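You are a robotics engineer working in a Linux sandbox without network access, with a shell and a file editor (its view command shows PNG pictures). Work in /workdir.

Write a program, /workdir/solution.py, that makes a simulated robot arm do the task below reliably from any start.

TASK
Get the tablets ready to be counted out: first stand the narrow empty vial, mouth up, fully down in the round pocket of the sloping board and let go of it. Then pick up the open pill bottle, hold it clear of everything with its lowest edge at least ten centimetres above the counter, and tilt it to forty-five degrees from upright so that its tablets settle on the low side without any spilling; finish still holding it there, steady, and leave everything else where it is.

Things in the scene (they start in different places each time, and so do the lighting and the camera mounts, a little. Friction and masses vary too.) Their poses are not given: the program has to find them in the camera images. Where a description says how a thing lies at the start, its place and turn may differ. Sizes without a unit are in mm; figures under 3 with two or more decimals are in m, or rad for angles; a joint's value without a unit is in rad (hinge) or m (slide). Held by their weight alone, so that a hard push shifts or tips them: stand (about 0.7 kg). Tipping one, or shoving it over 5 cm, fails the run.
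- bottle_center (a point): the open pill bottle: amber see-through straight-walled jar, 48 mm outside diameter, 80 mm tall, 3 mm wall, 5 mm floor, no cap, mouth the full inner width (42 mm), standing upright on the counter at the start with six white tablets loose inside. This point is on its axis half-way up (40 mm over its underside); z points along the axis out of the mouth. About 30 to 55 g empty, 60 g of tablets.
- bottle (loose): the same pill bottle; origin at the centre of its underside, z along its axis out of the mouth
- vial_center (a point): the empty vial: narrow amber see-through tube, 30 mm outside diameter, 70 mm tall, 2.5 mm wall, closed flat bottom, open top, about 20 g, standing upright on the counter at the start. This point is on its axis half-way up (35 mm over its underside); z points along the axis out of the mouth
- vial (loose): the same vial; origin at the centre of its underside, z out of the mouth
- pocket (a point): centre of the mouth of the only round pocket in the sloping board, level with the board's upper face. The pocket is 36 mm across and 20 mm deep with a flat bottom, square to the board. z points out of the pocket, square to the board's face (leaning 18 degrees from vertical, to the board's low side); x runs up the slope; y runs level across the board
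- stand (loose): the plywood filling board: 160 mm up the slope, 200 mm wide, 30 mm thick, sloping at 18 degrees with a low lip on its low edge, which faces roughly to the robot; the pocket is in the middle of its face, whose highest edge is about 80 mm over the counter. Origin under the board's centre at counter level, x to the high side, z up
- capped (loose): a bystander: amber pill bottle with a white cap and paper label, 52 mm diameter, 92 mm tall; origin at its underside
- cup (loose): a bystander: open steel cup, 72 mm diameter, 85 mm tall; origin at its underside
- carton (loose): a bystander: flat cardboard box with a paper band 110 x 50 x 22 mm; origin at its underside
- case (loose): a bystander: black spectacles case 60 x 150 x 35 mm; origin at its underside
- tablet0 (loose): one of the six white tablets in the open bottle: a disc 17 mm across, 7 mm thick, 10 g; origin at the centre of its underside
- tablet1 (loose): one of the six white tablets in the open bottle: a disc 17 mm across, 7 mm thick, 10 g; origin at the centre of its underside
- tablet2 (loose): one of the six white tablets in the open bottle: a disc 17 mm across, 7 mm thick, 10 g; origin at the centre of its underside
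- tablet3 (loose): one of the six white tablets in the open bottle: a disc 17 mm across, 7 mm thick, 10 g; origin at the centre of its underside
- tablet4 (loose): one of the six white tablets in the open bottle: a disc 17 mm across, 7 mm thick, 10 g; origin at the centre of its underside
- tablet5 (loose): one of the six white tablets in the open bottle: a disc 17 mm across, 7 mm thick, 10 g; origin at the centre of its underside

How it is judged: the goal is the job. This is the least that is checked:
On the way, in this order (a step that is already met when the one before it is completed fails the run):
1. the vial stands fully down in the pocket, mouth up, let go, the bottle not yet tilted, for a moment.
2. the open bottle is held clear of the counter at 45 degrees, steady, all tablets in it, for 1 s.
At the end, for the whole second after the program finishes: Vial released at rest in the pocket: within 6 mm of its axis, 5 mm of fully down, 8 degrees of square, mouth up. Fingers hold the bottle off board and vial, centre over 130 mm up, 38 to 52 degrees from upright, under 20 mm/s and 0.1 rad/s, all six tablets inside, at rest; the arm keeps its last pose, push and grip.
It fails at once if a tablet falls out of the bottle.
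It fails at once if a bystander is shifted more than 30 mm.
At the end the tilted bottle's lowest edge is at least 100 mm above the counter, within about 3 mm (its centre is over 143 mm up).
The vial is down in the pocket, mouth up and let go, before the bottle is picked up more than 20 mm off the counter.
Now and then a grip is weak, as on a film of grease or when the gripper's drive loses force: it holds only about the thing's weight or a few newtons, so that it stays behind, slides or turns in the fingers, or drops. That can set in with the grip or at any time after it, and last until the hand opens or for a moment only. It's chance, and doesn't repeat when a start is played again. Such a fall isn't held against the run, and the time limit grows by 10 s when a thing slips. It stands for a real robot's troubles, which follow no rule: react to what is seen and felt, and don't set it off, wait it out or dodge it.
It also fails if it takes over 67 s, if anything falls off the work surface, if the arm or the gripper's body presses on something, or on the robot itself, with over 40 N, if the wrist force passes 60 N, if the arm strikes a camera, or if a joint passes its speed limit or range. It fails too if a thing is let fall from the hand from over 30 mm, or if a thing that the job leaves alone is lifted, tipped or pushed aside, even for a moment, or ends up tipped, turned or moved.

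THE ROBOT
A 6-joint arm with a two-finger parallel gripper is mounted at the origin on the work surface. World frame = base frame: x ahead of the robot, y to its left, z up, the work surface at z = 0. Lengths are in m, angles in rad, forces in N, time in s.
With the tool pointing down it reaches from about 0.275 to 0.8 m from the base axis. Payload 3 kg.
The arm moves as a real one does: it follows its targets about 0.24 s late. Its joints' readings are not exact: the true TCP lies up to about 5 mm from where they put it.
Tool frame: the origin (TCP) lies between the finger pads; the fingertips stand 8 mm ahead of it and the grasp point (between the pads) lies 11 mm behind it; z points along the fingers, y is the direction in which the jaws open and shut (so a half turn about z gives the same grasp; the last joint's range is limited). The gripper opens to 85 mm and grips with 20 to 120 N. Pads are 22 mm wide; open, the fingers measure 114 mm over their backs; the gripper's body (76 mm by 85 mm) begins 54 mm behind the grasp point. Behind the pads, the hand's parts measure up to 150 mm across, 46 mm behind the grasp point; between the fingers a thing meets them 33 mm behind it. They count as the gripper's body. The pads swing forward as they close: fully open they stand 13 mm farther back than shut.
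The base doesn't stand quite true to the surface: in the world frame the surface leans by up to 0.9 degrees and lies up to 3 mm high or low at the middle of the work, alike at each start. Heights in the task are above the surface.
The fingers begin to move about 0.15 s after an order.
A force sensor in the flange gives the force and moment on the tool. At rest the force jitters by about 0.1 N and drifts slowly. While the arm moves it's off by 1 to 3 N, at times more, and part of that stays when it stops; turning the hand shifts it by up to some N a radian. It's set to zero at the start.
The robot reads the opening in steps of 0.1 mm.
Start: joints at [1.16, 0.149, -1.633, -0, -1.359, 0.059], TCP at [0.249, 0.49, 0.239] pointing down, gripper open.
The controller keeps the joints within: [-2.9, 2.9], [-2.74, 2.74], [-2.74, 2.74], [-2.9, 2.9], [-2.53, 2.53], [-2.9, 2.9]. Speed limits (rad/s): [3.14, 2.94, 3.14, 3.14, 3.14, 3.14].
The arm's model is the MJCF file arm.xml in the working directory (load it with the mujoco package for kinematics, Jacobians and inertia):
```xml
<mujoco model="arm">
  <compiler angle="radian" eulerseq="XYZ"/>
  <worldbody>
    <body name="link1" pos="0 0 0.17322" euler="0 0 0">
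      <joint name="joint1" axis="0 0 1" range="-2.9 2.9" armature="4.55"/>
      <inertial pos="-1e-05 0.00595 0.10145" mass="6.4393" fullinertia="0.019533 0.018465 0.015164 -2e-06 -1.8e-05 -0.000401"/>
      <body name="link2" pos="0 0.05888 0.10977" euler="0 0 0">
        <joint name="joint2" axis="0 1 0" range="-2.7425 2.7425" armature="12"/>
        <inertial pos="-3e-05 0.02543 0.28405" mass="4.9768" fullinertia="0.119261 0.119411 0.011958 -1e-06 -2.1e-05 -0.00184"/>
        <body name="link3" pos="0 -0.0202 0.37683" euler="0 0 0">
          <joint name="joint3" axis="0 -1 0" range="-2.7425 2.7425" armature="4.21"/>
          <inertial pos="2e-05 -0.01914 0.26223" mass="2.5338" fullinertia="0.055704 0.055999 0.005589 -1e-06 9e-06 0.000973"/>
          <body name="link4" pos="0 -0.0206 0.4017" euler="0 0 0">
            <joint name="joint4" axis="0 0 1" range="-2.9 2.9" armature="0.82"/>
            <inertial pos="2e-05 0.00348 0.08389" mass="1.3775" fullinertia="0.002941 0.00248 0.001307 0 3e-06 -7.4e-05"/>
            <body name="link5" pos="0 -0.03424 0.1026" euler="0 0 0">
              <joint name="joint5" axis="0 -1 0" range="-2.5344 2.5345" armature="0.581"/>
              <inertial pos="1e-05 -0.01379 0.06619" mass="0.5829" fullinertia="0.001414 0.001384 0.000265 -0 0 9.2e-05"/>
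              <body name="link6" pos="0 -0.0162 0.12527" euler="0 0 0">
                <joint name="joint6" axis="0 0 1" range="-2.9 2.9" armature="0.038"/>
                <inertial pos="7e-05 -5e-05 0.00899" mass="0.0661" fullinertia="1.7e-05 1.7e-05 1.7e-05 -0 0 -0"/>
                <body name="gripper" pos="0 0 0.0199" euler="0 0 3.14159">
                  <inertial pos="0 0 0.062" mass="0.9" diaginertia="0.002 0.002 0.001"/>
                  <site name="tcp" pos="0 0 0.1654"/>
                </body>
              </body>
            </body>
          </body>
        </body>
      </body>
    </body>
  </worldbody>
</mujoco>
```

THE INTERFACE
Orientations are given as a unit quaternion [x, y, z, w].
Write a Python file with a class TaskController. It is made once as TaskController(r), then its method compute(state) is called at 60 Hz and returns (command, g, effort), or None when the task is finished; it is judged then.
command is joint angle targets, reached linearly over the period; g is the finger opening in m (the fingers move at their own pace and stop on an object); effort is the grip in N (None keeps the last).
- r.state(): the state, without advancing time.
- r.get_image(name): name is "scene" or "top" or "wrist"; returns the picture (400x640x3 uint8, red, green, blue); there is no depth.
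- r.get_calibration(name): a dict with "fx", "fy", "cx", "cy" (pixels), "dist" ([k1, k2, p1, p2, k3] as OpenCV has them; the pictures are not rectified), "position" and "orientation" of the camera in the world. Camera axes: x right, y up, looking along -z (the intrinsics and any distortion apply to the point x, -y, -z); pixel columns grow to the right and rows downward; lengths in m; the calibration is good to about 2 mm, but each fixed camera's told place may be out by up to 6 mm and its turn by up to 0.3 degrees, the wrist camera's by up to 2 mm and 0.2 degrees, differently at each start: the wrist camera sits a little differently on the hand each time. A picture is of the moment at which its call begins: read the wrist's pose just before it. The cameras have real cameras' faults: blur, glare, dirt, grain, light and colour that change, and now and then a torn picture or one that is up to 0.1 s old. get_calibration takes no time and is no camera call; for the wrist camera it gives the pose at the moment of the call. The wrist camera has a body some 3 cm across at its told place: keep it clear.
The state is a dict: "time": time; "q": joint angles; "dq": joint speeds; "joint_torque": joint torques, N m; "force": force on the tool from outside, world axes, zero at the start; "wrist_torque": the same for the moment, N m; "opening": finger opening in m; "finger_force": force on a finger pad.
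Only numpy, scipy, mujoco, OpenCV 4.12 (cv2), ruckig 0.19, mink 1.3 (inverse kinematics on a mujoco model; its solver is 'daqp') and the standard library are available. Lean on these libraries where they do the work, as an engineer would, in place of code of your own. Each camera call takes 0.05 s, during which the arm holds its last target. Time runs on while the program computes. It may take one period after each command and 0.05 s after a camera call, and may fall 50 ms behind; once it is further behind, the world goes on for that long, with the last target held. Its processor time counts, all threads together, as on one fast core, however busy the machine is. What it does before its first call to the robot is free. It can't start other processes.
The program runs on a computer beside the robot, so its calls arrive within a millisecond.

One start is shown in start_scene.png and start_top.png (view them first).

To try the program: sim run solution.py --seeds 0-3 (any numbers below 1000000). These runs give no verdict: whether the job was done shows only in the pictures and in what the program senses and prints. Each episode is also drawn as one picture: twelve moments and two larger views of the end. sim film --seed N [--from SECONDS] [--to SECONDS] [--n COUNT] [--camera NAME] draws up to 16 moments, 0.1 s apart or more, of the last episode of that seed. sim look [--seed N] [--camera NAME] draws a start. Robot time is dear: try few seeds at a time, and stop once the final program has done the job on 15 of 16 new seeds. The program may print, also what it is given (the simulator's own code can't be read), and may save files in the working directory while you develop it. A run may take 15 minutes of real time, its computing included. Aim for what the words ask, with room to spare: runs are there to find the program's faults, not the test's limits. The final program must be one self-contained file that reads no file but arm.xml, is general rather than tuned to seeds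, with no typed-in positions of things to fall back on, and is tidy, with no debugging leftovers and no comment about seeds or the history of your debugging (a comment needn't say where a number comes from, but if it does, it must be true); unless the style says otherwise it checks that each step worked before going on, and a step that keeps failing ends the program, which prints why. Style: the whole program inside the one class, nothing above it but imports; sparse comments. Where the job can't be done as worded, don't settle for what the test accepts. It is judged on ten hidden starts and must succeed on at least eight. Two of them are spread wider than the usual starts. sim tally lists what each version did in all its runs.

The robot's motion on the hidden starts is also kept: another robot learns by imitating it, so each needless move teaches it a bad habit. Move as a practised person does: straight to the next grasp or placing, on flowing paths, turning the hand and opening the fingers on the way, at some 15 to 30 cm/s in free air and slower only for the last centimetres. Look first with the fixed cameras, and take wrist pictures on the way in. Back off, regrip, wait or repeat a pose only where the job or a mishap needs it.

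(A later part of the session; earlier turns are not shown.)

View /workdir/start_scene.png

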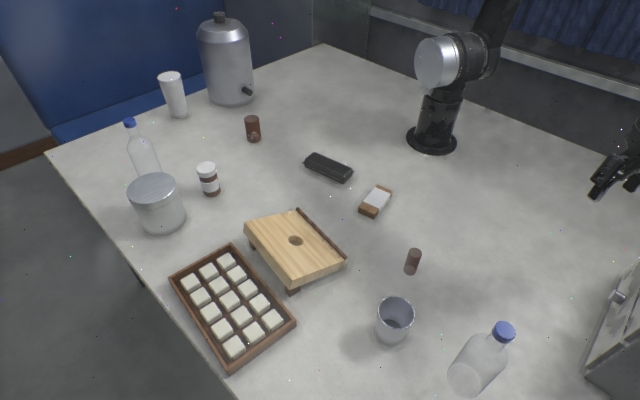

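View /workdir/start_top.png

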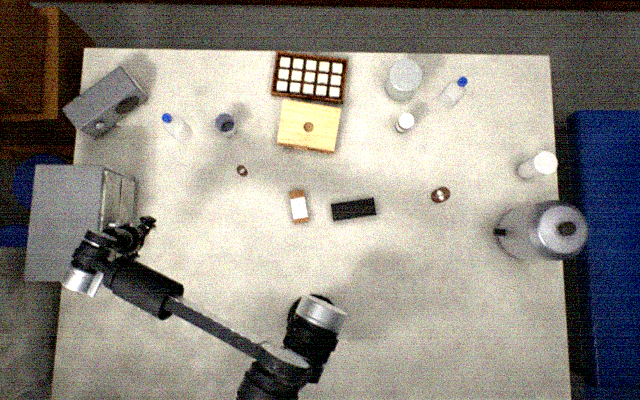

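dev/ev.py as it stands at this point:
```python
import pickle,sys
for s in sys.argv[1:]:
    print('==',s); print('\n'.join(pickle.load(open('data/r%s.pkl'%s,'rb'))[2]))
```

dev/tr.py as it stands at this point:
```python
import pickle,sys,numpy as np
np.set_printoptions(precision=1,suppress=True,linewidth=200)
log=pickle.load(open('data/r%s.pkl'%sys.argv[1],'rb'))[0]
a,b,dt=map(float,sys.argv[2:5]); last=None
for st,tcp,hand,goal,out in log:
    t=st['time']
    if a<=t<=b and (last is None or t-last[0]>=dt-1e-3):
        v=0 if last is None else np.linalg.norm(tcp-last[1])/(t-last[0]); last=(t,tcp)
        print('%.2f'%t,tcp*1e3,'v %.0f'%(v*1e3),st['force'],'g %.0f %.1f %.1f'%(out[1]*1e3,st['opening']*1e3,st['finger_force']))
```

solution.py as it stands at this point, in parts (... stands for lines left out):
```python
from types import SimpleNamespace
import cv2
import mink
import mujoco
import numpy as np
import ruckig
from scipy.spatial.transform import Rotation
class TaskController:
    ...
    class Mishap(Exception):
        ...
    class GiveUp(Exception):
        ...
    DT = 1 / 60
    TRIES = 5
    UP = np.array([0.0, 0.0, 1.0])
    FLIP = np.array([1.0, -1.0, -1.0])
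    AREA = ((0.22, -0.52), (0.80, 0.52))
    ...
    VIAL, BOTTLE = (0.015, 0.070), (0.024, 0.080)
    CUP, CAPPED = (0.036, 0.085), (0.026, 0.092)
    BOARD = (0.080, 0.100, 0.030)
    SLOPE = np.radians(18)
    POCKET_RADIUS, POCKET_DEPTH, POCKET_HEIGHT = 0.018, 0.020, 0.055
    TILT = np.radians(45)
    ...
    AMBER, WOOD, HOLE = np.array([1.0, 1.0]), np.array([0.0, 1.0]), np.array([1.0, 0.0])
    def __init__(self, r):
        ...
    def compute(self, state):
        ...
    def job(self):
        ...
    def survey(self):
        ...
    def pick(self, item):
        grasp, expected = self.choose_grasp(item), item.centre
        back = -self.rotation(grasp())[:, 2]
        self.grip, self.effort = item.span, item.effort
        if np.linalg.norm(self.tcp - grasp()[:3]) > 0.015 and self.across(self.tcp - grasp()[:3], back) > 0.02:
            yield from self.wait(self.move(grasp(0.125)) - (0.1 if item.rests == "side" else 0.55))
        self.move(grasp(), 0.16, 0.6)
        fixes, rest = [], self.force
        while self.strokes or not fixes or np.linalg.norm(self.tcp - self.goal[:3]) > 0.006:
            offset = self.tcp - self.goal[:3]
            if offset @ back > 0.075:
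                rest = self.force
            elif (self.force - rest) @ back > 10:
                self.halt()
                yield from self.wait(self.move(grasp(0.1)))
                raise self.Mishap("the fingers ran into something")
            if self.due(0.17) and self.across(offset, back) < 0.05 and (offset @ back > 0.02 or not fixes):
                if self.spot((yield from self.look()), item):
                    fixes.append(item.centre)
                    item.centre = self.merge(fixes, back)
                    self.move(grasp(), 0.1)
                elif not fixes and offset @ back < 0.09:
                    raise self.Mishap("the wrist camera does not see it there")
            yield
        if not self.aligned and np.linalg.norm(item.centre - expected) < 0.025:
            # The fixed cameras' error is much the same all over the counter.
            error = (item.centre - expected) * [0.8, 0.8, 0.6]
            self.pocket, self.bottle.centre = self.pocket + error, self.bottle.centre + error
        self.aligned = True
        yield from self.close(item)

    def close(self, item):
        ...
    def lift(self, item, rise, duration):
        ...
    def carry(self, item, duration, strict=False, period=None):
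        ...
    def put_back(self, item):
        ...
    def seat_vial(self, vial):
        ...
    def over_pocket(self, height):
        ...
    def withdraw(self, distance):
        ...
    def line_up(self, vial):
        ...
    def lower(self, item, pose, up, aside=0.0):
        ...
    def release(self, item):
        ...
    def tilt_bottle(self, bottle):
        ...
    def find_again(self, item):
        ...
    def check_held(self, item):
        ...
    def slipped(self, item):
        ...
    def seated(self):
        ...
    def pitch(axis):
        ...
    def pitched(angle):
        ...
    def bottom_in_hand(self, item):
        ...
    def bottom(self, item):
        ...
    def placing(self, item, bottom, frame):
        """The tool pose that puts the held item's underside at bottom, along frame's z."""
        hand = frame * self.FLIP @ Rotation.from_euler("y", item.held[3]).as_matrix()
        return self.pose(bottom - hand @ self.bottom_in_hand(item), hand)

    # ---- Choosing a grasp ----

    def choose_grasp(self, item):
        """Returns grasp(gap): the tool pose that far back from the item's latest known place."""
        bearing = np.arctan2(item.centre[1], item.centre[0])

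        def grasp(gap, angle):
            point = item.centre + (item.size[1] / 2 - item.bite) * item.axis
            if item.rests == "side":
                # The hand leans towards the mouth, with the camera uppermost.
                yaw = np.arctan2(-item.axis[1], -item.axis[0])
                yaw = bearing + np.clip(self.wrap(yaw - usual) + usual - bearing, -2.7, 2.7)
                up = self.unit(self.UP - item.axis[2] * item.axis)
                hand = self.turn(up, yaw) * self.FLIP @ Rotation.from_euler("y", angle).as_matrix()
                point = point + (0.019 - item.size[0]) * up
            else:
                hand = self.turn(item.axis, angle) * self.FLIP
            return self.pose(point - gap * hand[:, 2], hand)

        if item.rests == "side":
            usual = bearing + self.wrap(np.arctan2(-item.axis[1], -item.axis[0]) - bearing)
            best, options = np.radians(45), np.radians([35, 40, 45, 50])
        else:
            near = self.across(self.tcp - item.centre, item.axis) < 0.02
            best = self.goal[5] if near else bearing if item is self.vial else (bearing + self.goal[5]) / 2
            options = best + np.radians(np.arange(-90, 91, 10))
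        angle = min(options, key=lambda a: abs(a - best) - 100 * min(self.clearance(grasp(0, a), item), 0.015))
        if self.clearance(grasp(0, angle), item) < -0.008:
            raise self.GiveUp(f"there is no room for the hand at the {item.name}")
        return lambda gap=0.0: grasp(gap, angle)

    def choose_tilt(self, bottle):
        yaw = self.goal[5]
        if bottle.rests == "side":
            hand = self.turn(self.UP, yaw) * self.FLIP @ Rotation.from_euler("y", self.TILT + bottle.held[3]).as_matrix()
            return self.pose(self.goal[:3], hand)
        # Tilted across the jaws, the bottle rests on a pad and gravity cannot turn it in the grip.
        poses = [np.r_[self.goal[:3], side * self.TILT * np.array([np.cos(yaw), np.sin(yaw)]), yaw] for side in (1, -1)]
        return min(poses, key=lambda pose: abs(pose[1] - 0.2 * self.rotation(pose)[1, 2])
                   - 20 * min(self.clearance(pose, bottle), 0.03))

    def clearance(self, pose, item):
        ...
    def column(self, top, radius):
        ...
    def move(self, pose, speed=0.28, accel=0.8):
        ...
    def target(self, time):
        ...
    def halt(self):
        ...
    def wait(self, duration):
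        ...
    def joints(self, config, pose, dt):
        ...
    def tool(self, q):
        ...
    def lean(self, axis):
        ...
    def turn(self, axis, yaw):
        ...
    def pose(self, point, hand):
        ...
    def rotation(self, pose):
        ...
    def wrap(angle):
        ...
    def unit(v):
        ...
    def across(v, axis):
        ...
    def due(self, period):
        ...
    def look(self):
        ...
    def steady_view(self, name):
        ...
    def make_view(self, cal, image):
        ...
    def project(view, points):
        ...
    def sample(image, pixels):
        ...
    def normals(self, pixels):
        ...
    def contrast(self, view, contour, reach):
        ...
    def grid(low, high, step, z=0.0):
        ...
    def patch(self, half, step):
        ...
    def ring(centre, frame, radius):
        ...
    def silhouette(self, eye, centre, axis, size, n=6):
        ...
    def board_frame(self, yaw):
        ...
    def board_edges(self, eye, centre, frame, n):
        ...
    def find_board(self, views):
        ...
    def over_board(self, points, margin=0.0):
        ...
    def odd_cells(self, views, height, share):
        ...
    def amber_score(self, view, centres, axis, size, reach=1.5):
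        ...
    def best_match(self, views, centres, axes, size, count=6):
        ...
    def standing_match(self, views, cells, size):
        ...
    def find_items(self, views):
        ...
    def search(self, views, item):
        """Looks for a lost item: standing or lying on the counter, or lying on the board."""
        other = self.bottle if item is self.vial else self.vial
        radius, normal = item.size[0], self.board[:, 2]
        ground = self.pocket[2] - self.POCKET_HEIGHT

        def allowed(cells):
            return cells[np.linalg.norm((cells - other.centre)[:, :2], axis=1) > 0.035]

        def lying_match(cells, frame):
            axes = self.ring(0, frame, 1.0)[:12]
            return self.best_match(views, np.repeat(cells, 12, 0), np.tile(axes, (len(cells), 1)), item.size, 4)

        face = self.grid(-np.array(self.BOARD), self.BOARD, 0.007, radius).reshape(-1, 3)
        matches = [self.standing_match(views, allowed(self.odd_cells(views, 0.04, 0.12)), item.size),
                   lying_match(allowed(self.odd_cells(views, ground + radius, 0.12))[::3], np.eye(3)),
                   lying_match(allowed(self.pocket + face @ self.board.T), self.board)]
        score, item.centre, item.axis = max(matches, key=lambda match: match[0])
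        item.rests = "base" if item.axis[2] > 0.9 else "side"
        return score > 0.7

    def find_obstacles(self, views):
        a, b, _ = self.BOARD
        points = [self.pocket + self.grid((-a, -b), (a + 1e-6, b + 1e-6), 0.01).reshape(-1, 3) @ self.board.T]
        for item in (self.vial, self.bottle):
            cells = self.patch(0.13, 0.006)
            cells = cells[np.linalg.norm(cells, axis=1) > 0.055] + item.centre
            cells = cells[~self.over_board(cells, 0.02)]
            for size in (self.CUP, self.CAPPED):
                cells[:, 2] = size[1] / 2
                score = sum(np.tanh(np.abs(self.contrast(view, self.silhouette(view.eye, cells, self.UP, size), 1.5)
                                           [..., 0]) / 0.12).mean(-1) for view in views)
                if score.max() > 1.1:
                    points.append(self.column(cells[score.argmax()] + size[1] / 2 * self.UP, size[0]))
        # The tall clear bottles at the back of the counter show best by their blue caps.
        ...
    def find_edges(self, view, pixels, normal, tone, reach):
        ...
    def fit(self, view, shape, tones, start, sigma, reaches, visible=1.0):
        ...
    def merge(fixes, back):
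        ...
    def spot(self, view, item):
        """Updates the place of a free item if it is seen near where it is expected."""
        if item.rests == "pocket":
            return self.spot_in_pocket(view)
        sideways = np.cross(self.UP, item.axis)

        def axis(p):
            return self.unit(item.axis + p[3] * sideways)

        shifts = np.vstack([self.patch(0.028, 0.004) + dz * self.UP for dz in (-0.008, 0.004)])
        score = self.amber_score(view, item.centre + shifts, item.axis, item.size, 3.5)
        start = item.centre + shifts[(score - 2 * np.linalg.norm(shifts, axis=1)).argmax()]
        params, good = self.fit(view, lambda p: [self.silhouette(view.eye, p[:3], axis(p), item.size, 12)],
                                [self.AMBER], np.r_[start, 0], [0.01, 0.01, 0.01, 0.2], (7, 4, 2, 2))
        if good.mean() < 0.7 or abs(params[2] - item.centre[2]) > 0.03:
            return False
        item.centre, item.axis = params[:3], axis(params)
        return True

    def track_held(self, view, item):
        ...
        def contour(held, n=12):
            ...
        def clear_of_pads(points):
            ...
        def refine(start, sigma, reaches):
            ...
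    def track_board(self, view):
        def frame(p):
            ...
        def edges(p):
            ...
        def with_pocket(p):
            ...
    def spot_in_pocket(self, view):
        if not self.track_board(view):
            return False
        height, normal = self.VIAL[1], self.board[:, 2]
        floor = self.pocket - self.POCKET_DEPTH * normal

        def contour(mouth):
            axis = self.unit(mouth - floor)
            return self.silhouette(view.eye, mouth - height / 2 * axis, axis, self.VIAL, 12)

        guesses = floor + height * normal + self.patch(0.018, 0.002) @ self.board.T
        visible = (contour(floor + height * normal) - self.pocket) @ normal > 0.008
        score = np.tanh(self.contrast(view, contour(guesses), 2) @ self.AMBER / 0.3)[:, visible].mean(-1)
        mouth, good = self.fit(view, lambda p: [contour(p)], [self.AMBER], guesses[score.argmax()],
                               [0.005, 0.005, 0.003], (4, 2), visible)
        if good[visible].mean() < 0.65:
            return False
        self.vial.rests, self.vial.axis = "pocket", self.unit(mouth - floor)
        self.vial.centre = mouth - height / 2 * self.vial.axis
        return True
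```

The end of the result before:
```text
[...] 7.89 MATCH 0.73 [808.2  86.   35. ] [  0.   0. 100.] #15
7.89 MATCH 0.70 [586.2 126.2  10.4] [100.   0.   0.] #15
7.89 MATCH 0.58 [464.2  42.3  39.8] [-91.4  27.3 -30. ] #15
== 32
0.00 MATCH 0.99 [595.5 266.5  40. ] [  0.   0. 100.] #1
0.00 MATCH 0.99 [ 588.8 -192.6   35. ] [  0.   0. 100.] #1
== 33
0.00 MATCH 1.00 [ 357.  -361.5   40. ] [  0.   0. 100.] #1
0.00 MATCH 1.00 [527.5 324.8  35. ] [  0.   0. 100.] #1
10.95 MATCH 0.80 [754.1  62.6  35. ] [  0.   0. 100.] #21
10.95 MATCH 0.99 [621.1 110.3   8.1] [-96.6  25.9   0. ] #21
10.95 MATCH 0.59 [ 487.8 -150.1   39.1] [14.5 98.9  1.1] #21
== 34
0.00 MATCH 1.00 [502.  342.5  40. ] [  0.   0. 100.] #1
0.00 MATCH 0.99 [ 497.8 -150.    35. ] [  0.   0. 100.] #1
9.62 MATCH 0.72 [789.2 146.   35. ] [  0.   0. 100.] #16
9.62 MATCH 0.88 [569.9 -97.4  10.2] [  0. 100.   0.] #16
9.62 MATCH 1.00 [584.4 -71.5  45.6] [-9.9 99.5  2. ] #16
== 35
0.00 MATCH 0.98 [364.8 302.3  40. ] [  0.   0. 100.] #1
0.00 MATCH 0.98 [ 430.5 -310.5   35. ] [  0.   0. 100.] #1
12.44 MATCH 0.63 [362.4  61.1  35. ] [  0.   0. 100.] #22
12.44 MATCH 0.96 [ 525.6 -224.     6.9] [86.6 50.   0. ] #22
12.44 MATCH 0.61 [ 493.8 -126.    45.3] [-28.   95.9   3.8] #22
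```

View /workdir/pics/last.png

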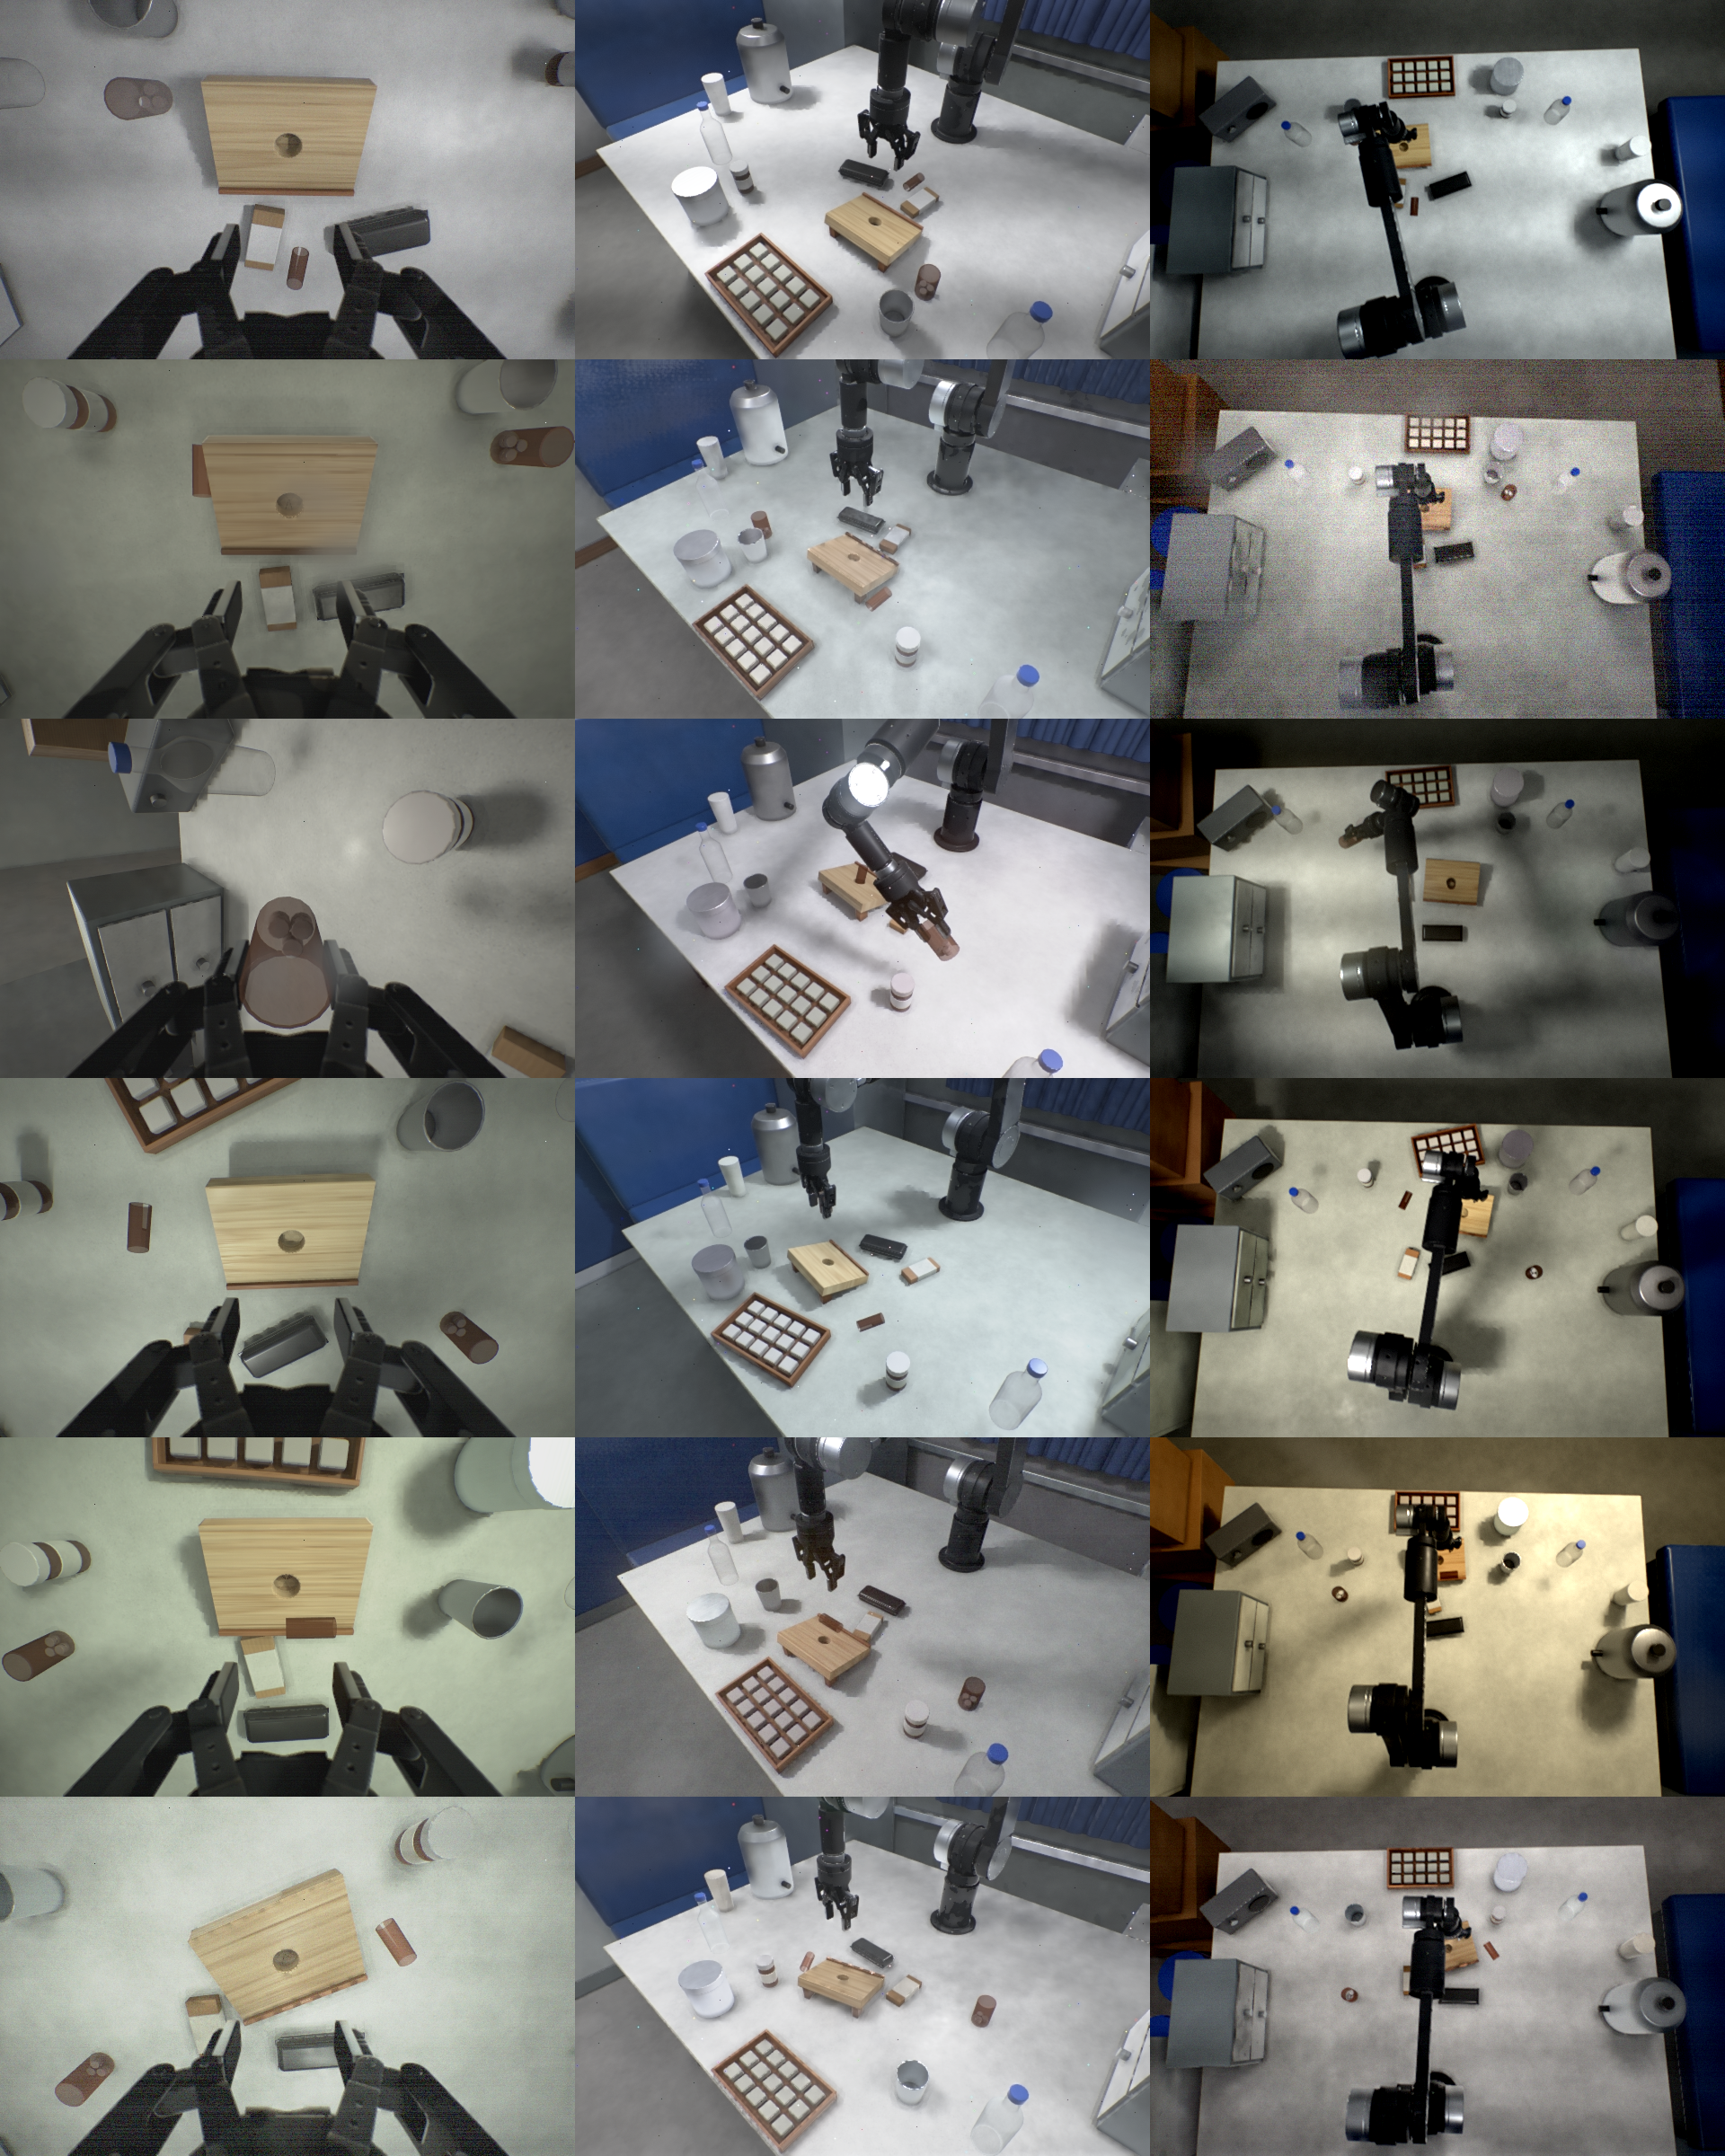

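```bash
cd /workdir; cat > dev/t6.py <<'E'
import pickle,sys; sys.path.insert(0,'.')
from solution import *
p=TaskController(None)
rows=[]
for s,c in ((30,[.335,.064,.01]),(31,[.586,.126,.01]),(33,[.621,.11,.008]),(34,[.584,-.0715,.045]),(35,[.5256,-.224,.007])):
    fr=pickle.load(open('data/r%s.pkl'%s,'rb'))[1]; col=[]
    for k,h in ((-4,38),(-6,24)):
        v=p.make_view(fr[k][1],fr[k][2]); u=p.project(v,np.array(c))
        im=cv2.getRectSubPix(fr[k][2],(2*h,2*h),tuple(u)); im=np.clip(im*(200/np.median(im)),0,255).astype(np.uint8)
        col.append(cv2.resize(im,(380,380),interpolation=cv2.INTER_CUBIC))
    rows.append(np.vstack(col))
cv2.imwrite('pics/z.png',np.hstack(rows)[...,::-1])
E
python dev/t6.py; python dev/ev.py 32 | head -30; python dev/tr.py 32 4.8 8.4 .08; python dev/ev.py 30 33 35| grep 'spot\|SEAT'
```

View /workdir/pics/z.png

```text
== 32
0.00 MATCH 0.99 [595.5 266.5  40. ] [  0.   0. 100.] #1
0.00 MATCH 0.99 [ 588.8 -192.6   35. ] [  0.   0. 100.] #1
3.66 spot vial True [ 589.8 -195.4   27.1] [  0.   0. 100.] #2 q=0.78,1.00,1.00 tcp [ 568.1 -154.1  169.8]
3.86 spot vial True [ 588.8 -195.    24.1] [  0.   0. 100.] #3 q=1.00 tcp [ 581.1 -182.1  146.8]
4.06 spot vial True [ 588.5 -194.9   24.2] [  0.   0. 100.] #4 q=1.00 tcp [ 588.7 -191.7  113.8]
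4.26 spot vial True [ 588.9 -195.1   25.8] [  0.   0. 100.] #5 q=1.00 tcp [ 592.3 -195.1   79.7]
4.59 close
4.97 closed [-0.4  0.1  7.8  1.1]
5.94 spot vial True [ 587.2 -195.8   27. ] [  0.   0. 100.] #6 q=0.92 tcp [ 588.8 -195.    33.4]
6.14 spot vial True [ 587.2 -195.8   27.1] [  0.   0. 100.] #7 q=0.92 tcp [ 589.1 -195.1   33.4]
6.28 close
6.66 closed [-0.4 -0.1  7.1  0.7]
7.21 held [ 2.5  0.7 14.7 12.8] #8 q=0.48,0.94
7.21 lower
7.59 GAP -2.5
8.03 spot vial True [ 588.5 -197.3   26.6] [  0.   0. 100.] #9 q=0.94 tcp [ 588.5 -196.3   38.6]
8.22 spot vial True [ 588.8 -197.4   26.9] [  0.   0. 100.] #10 q=0.94 tcp [ 588.5 -196.3   38.6]
8.46 close
8.84 closed [-0.4 -0.1  7.   2.2]
9.22 held [-0.6  0.1  7.1  2.5] #11 q=0.93
9.38 held [-0.6  0.2  7.2  2.8] #12 q=0.96
9.79 held [-0.6  0.2  7.2  3.2] #13 q=1.00
10.21 held [-0.7  0.2  7.3  3.5] #14 q=0.96
10.64 held [-0.7  0.3  7.2  3.8] #15 q=0.96
10.64 board True [455.6 -79.9  49.1] #15 q=0.88,0.88 off [ 20.1 -10.   63.2]
10.81 held [-0.5  0.3  7.   4. ] #16 q=1.00
10.81 board True [455.7 -80.1  49.1] #16 q=0.96,0.97 off [ 8.1 -1.2 55.9]
10.97 held [-0.4  0.3  6.9  4.3] #17 q=0.96
10.97 board True [455.9 -79.9  49.2] #17 q=0.98,0.96 off [ 7.7  0.1 40.9]
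4.81 [ 589.2 -195.1   34.2] v 0 [-1.4  1.5 -0. ] g 0 51.7 0.0
4.89 [ 589.2 -195.1   33.7] v 6 [-1.2  1.6  0.3] g 0 39.3 0.0
4.97 [ 589.3 -195.2   33.6] v 2 [0.7 0.6 2.8] g 0 28.5 26.2
5.06 [ 589.3 -195.2   33.5] v 1 [-2.   1.2  8.8] g 0 28.5 27.2
5.14 [ 589.3 -195.2   33.5] v 0 [-2.   1.1  9.1] g 0 28.5 27.2
5.22 [ 589.2 -195.1   33.4] v 2 [-1.2  1.2 -0.3] g 0 28.6 18.1
5.31 [ 589.2 -195.1   33.4] v 0 [-1.1  0.9  0. ] g 0 28.7 5.2
5.39 [ 588.  -194.8   33.4] v 15 [-2.   1.2 -0.3] g 0 28.7 4.9
5.47 [ 587.8 -194.8   33.4] v 3 [-1.4  1.3 -0.3] g 0 28.7 4.9
5.56 [ 587.8 -194.8   33.4] v 0 [-1.8  1.2  0.1] g 60 28.7 4.9
5.64 [ 587.8 -194.8   33.4] v 0 [-1.2  1.6 -0.2] g 60 28.7 4.9
5.72 [ 587.8 -194.8   33.4] v 0 [-1.5  1.3  0.1] g 60 39.5 0.0
5.81 [ 588.4 -194.9   33.4] v 8 [-1.6  0.8  0.3] g 60 51.9 0.0
5.89 [ 588.8 -195.    33.4] v 4 [-1.6  1.   0.2] g 60 59.9 0.0
6.01 [ 588.9 -195.1   33.4] v 1 [-1.4  1.1 -0.1] g 60 60.1 0.0
6.09 [ 589.  -195.1   33.4] v 1 [-1.8  1.1 -0. ] g 60 60.1 0.0
6.21 [ 589.1 -195.1   33.4] v 1 [-1.7  1.  -0.1] g 60 60.1 0.0
6.29 [ 589.1 -195.1   33.4] v 0 [-1.6  1.5 -0.3] g 0 60.1 0.0
6.38 [ 588.2 -195.5   32.9] v 12 [-1.4  1.6 -0.2] g 0 60.1 0.0
6.46 [ 587.5 -195.8   33.1] v 10 [-1.5  1.1 -0. ] g 0 56.4 0.0
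6.54 [ 587.4 -195.9   33.6] v 7 [-1.8  1.5  0.2] g 0 44.3 0.0
6.62 [ 587.4 -196.    33.9] v 4 [-1.6  1.2  0. ] g 0 31.7 0.0
6.71 [ 587.5 -196.    34.2] v 4 [-1.5  0.9  0.1] g 0 28.5 27.4
6.79 [ 587.5 -196.    34.2] v 0 [-1.7  1.1 -0. ] g 0 28.5 27.4
6.88 [ 587.5 -196.    34.2] v 0 [-1.9  1.4 -0.4] g 0 28.5 27.4
6.96 [ 587.9 -196.1   35.2] v 13 [-1.9  1.1 -0.5] g 0 28.5 27.4
7.04 [ 587.9 -196.1   38.5] v 39 [-1.4  1.5 -0.8] g 0 36.8 0.0
7.12 [ 587.  -195.8   42.1] v 45 [-1.2  0.7  0.3] g 0 49.1 0.0
7.21 [ 587.  -195.8   42.1] v 0 [-1.3  1.1 -0.9] g 0 61.4 0.0
7.29 [ 587.7 -196.1   42.1] v 9 [-1.4  1.  -0.6] g 0 71.2 0.0
7.38 [ 588.9 -196.4   41.7] v 16 [-1.4  1.5 -0.2] g 0 60.4 0.0
7.46 [ 588.9 -196.4   40.3] v 18 [-2.3  1.2  0.4] g 0 48.0 0.0
7.54 [ 589.  -196.4   39.3] v 11 [-2.   1.1 -0.3] g 0 35.2 0.0
7.62 [ 589.  -196.4   39.2] v 2 [-1.8  1.4 21.3] g 60 28.3 29.7
7.71 [ 589.  -196.5   39.1] v 0 [-2.6  1.4 26. ] g 60 28.3 30.4
7.79 [ 588.6 -196.3   38.7] v 7 [-1.2  0.6  1.7] g 60 34.3 0.0
7.88 [ 588.5 -196.3   38.5] v 3 [-1.9  1.6 -0.8] g 60 46.5 0.0
7.96 [ 588.5 -196.3   38.6] v 1 [-1.4  1.3  0.4] g 60 58.8 0.0
8.09 [ 588.5 -196.3   38.6] v 0 [-1.4  1.4  0. ] g 60 60.1 0.0
8.18 [ 588.5 -196.3   38.6] v 0 [-1.7  1.1 -0. ] g 60 60.1 0.0
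8.29 [ 588.5 -196.3   38.6] v 0 [-1.7  1.1  0.2] g 60 60.1 0.0
8.38 [ 588.5 -196.3   38.5] v 2 [-1.3  1.1  0.3] g 60 60.1 0.0
3.92 spot vial True [ 490.6 -314.    22.9] [  0.   0. 100.] #2 q=0.81,0.97,1.00 tcp [ 481.3 -268.1  169.2]
4.12 spot vial True [ 489.5 -313.2   20. ] [  0.   0. 100.] #3 q=1.00 tcp [ 489.6 -297.7  146.4]
4.33 spot vial True [ 489.7 -313.2   21.4] [  0.   0. 100.] #4 q=1.00 tcp [ 495.2 -309.6  115.1]
4.53 spot vial True [ 489.8 -313.3   22.3] [  0.   0. 100.] #5 q=1.00 tcp [ 493.9 -313.4   77.6]
8.72 spot vial False [ 489.8 -313.3   22.3] [  0.   0. 100.] #12 q=0.62,0.00 tcp [533.7  96.9 104.2]
8.79 SEATED False [16.4  1.3 49.7] #13 q=0.65
9.14 spot vial False [558.8  96.   67.1] [-8.7 -0.4 99.6] #14 q=0.62 tcp [532.9  96.6 103.6]
2.07 spot vial True [535.  318.   31.2] [  0.   0. 100.] #2 q=0.81,0.92,1.00 tcp [487.7 346.4 174.6]
2.27 spot vial True [528.3 322.3  33. ] [  0.   0. 100.] #3 q=1.00 tcp [516.3 330.1 148.5]
2.47 spot vial True [528.8 322.4  34.1] [  0.   0. 100.] #4 q=1.00 tcp [530.2 326.1 118.4]
2.67 spot vial True [528.9 322.5  34.3] [  0.   0. 100.] #5 q=1.00 tcp [532.6 322.1  83.1]
6.17 SEATED False [15.8 13.8 48.4] #11 q=0.77
6.62 spot vial True [ 576.3 -103.3   65.3] [-3.9 18.8 98.1] #12 q=0.81 tcp [541.9 -42.8 162.8]
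6.82 spot vial True [ 578.1 -104.7   67.1] [ 1.5 14.8 98.9] #13 q=0.69 tcp [554.2 -60.7 170.7]
7.02 spot vial False [ 578.1 -104.7   67.1] [ 1.5 14.8 98.9] #14 q=0.35 tcp [566.7 -75.9 161.8]
7.22 spot vial False [ 578.1 -104.7   67.1] [ 1.5 14.8 98.9] #15 q=0.27 tcp [571.8 -86.4 137.8]
7.42 spot vial False [ 578.1 -104.7   67.1] [ 1.5 14.8 98.9] #16 q=0.31 tcp [573.6 -96.5 110. ]
3.84 spot vial True [ 423.3 -308.6   23. ] [  0.   0. 100.] #2 q=0.92,0.97,0.98 tcp [ 420.5 -268.9  167.5]
4.04 spot vial True [ 422.  -307.7   19.8] [  0.   0. 100.] #3 q=1.00 tcp [ 426.3 -298.   143.6]
4.24 spot vial True [ 421.8 -307.4   20. ] [  0.   0. 100.] #4 q=0.98 tcp [ 430.8 -308.8  114.3]
4.44 spot vial True [ 422.  -307.4   20.8] [  0.   0. 100.] #5 q=0.96 tcp [ 426.5 -308.8   75.9]
4.64 spot vial True [ 422.2 -307.6   21.8] [  0.   0. 100.] #6 q=0.90 tcp [ 424.2 -308.1   47. ]
7.66 SEATED False [15.4 -2.9 48.9] #11 q=0.77
7.97 spot vial True [528.7 -58.8  62.8] [-7.7 -7.2 99.4] #12 q=0.81 tcp [487.2 -78.6 148.3]
8.18 spot vial True [529.2 -58.9  64.3] [-4.8 -7.2 99.6] #13 q=0.85 tcp [491.1 -74.9 156.3]
8.38 spot vial True [531.1 -59.3  62.5] [ 2.9 -8.7 99.6] #14 q=0.85 tcp [504.1 -70.8 167.9]
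8.57 spot vial False [530.9 -59.5  64.4] [ 2.9 -8.7 99.6] #15 q=0.31 tcp [516.7 -65.8 161.7]
8.78 spot vial False [530.9 -59.5  64.4] [ 2.9 -8.7 99.6] #16 q=0.19 tcp [523.  -62.4 137.5]
8.97 spot vial False [530.9 -59.5  64.4] [ 2.9 -8.7 99.6] #17 q=0.31 tcp [526.6 -60.9 107.7]
```

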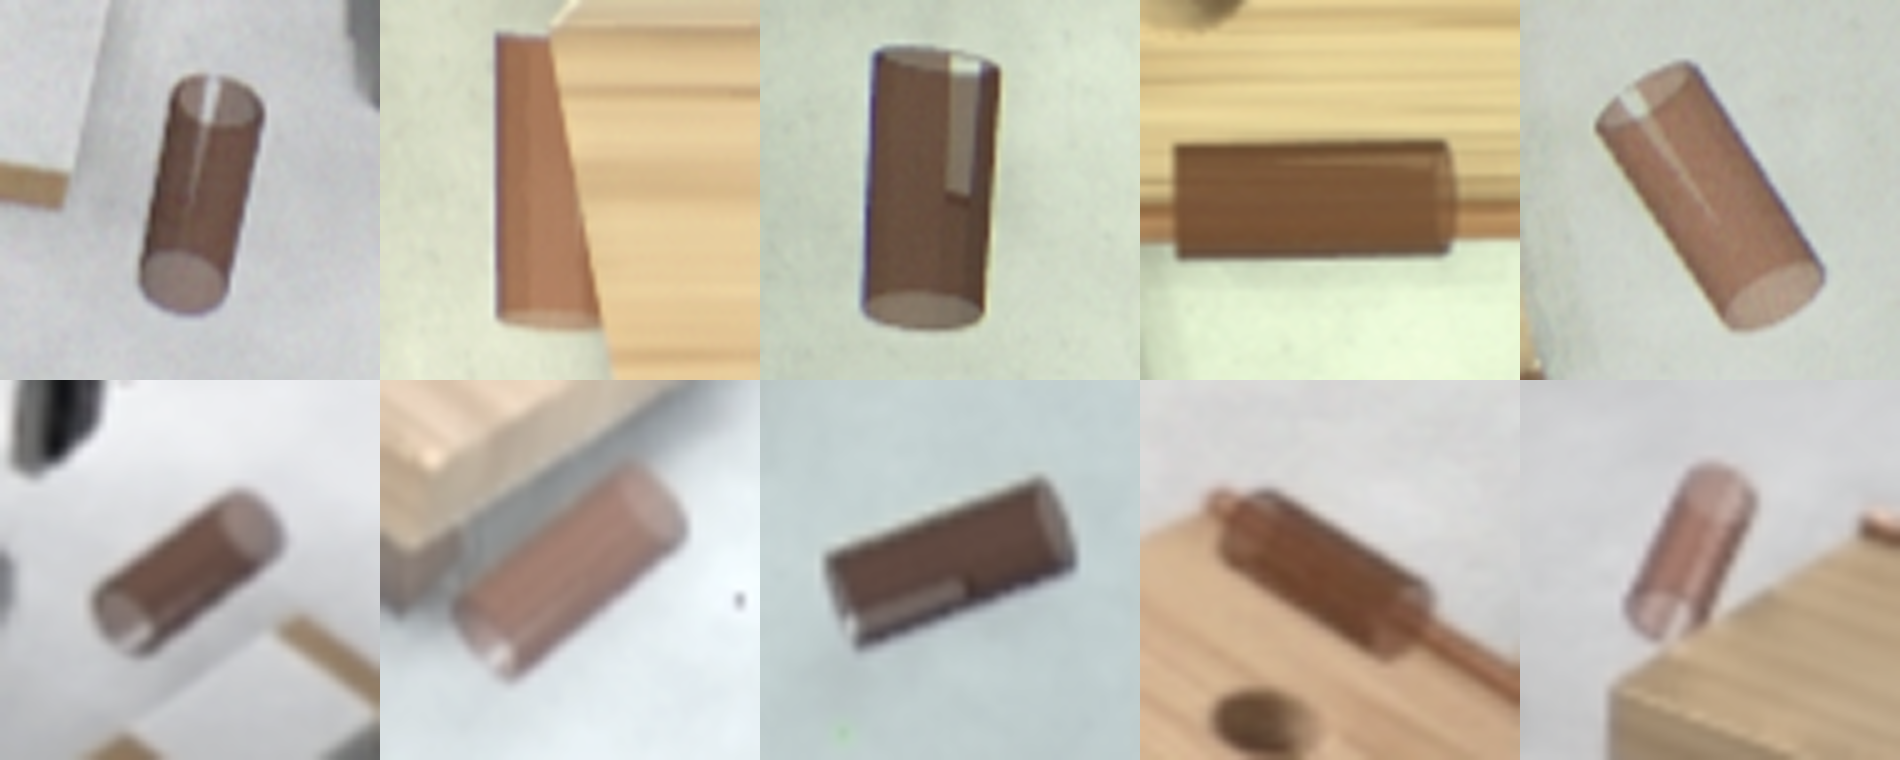

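```bash
cd /workdir; python - <<'E'
s=open('solution.py').read()
def rep(a,b):
    global s
    assert s.count(a)==1,(a,s.count(a)); s=s.replace(a,b)
def between(a,b,new):
    global s
    i=s.index(a); j=s.index(b,i) if b else len(s); s=s[:i]+new+s[j:]
between("    def choose_grasp","    def choose_tilt",'''    def choose_grasp(self, item):
        """Returns grasp(gap): the tool pose that far back from the item's latest known place."""
        bearing = np.arctan2(item.centre[1], item.centre[0])

        def grasp(gap, angle):
            point = item.centre + (item.size[1] / 2 - item.bite) * item.axis
            if item.rests == "side":
                # The hand leans towards the mouth, camera uppermost; on the board it must clear the lip.
                heading = bearing + turned + self.wrap(np.arctan2(-item.axis[1], -item.axis[0]) - bearing - turned)
                hand = self.turn(up, np.clip(heading, bearing - 2.7, bearing + 2.7)) * self.FLIP
                hand = hand @ Rotation.from_euler("y", angle).as_matrix()
                point = point + (0.004 if up is self.UP else 0.008) * up
            else:
                hand = self.turn(item.axis, angle) * self.FLIP
            return self.pose(point - gap * hand[:, 2], hand)

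        if item.rests == "side":
            up = self.floor_under(item)
            turned = self.wrap(np.arctan2(-item.axis[1], -item.axis[0]) - bearing)
            usual, options = np.radians(45), np.radians([35, 40, 45, 50])
        else:
            near = self.across(self.tcp - item.centre, item.axis) < 0.02
            usual = self.goal[5] if near else bearing if item is self.vial else (bearing + self.goal[5]) / 2
            options = usual + np.radians(np.arange(-90, 91, 10))
        wanted = 0.003 if item.rests == "side" else 0.015
        best = min(options, key=lambda angle: abs(angle - usual) - 100 * min(self.clearance(grasp(0, angle), item), wanted))
        if self.clearance(grasp(0, best), item) < -0.008:
            raise self.GiveUp(f"there is no room for the hand at the {item.name}")
        return lambda gap=0.0: grasp(gap, best)

    def floor_under(self, item):
        return self.board[:, 2] if self.over_board(item.centre) else self.UP

''')
rep("""        item.rests = "base" if item.axis[2] > 0.9 else "side"
        return score > 0.7
""","""        item.rests = "base" if item.axis[2] > 0.9 else "side"
        if item.rests == "side":
            self.spot(views[2], item)
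            if sum(self.mouth_sign(view, item) for view in (views[0], views[2])) < 0:
                item.axis = -item.axis
        return score > (0.85 if item.rests == "side" else 0.83)

    def mouth_sign(self, view, item):
        \"\"\"Positive if the axis points at the mouth: lying down, that end shows a bright line of contact.\"\"\"
        up = self.floor_under(item)
        along = np.outer(np.linspace(0.15, 0.45, 10) * item.size[1], item.axis)
        sideways = np.outer(np.arange(-9, 10) * 0.001, np.cross(up, item.axis))
        points = item.centre - item.size[0] * up + np.array([along, -along])[:, :, None] + sideways
        dark = (self.sample(view.maps, self.project(view, points)) @ self.AMBER).mean(1)
        ridge = (np.minimum(dark[:, :-8], dark[:, 8:]) - dark[:, 4:-4]).max(1)
        return ridge[0] - ridge[1]
""")
rep("(0.85 if item.rests == \"side\" else 0.83)","0.83")
rep("""        sideways = np.cross(self.UP, item.axis)

""","""        sideways = np.cross(self.floor_under(item), item.axis) * (item.rests == "side")

""")
rep("""        if good[visible].mean() < 0.65:
            return False
""","""        edge = (self.contrast(view, contour(mouth), 3) @ self.AMBER)[visible]
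        if good[visible].mean() < 0.65 or np.quantile(edge, 0.3) < 0.15:
            return False
""")
rep("""            yield from self.wait(self.move(grasp(0.125)) - (0.1 if item.rests == "side" else 0.55))
""","""            gap, overlap = (0.16, 0.2) if item.rests == "side" else (0.125, 0.55)
            yield from self.wait(self.move(grasp(gap)) - overlap)
""")
rep("""        if np.linalg.norm(self.tcp - grasp()[:3]) > 0.015 and self.across(self.tcp - grasp()[:3], back) > 0.02:""","""        if self.across(self.tcp - grasp()[:3], back) > 0.02 or self.hand[:, 2] @ back > -0.95:""")
open('solution.py','w').write(s)
E
cat > dev/t7.py <<'E'
import pickle,sys,re; sys.path.insert(0,'.')
from solution import *
np.set_printoptions(precision=2,suppress=True,linewidth=200)
def load(s):
    log,fr,ev=pickle.load(open('data/r%s.pkl'%s,'rb')); p=TaskController(None)
    V=[p.make_view(*fr[k][1:3]) for k in(0,1)]; p.find_board(V); p.find_items(V); p.find_obstacles(V); return p,fr,ev
def inpocket(p,v):
    oc=p.contrast; L=[]
    p.contrast=lambda *a:(L.append(oc(*a)),L[-1])[1]; o=p.spot_in_pocket(v); p.contrast=oc
    e=L[-1]@p.AMBER
    return o,np.sort(e)[[8,16,24,32]] if len(e)==48 else None
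for s in (30,31,33,34,35):
    p,fr,ev=load(s); V=[p.make_view(*fr[k][1:3]) for k in(-6,-5,-4)]
    print(s,[inpocket(p,p.make_view(*fr[k][1:3]))[0] for k in range(10,len(fr)) if fr[k][1]['fx']<300])
    print(p.search(V,p.vial),p.vial.centre*1e3,p.vial.axis,[round(float(p.mouth_sign(v,p.vial)),2) for v in V])
for s in range(12,24):
    p,fr,ev=load(s); k=int(re.search(r'#(\d+)',[e for e in ev if 'SEAT' in e][0])[1])
    print(s,inpocket(p,p.make_view(*fr[k][1:3])))
E
python dev/t7.py
```

```text
30 [False, True, False, False, False, False, True, False, False]
True [332.31  60.68   9.03] [ 1.   -0.07  0.  ] [0.09, 0.31, 0.33]
31 [False, False, False, False, False]
False [808.23  86.    35.  ] [0. 0. 1.] [0.0, 0.0, 0.0]
33 [False, True, True, True, False, False, False, False, False, False, False]
True [622.1  114.59   9.23] [ 0.91 -0.41 -0.  ] [0.07, 0.33, 0.22]
34 [True, False, False, False, False, False]
True [579.37 -67.32  40.97] [ 0.1  -0.99 -0.02] [0.0, -0.02, 0.16]
35 [False, True, True, True, True, False, False, False, False, False, False, False]
True [ 521.84 -226.29    2.4 ] [0.84 0.54 0.  ] [0.04, 0.08, 0.25]
12 (True, array([0.21, 0.47, 0.63, 0.7 ]))
13 (True, array([0.19, 0.39, 0.53, 0.6 ]))
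14 (True, array([0.16, 0.36, 0.51, 0.62]))
15 (True, array([0.18, 0.34, 0.43, 0.58]))
16 (True, array([0.14, 0.37, 0.46, 0.59]))
17 (True, array([0.23, 0.37, 0.53, 0.66]))
18 (False, array([0.08, 0.11, 0.16, 0.23]))
19 (True, array([0.29, 0.47, 0.54, 0.67]))
20 (True, array([0.16, 0.45, 0.66, 0.73]))
21 (True, array([0.33, 0.39, 0.59, 0.74]))
22 (True, array([0.28, 0.38, 0.52, 0.62]))
23 (True, array([0.28, 0.57, 0.68, 0.73]))
```

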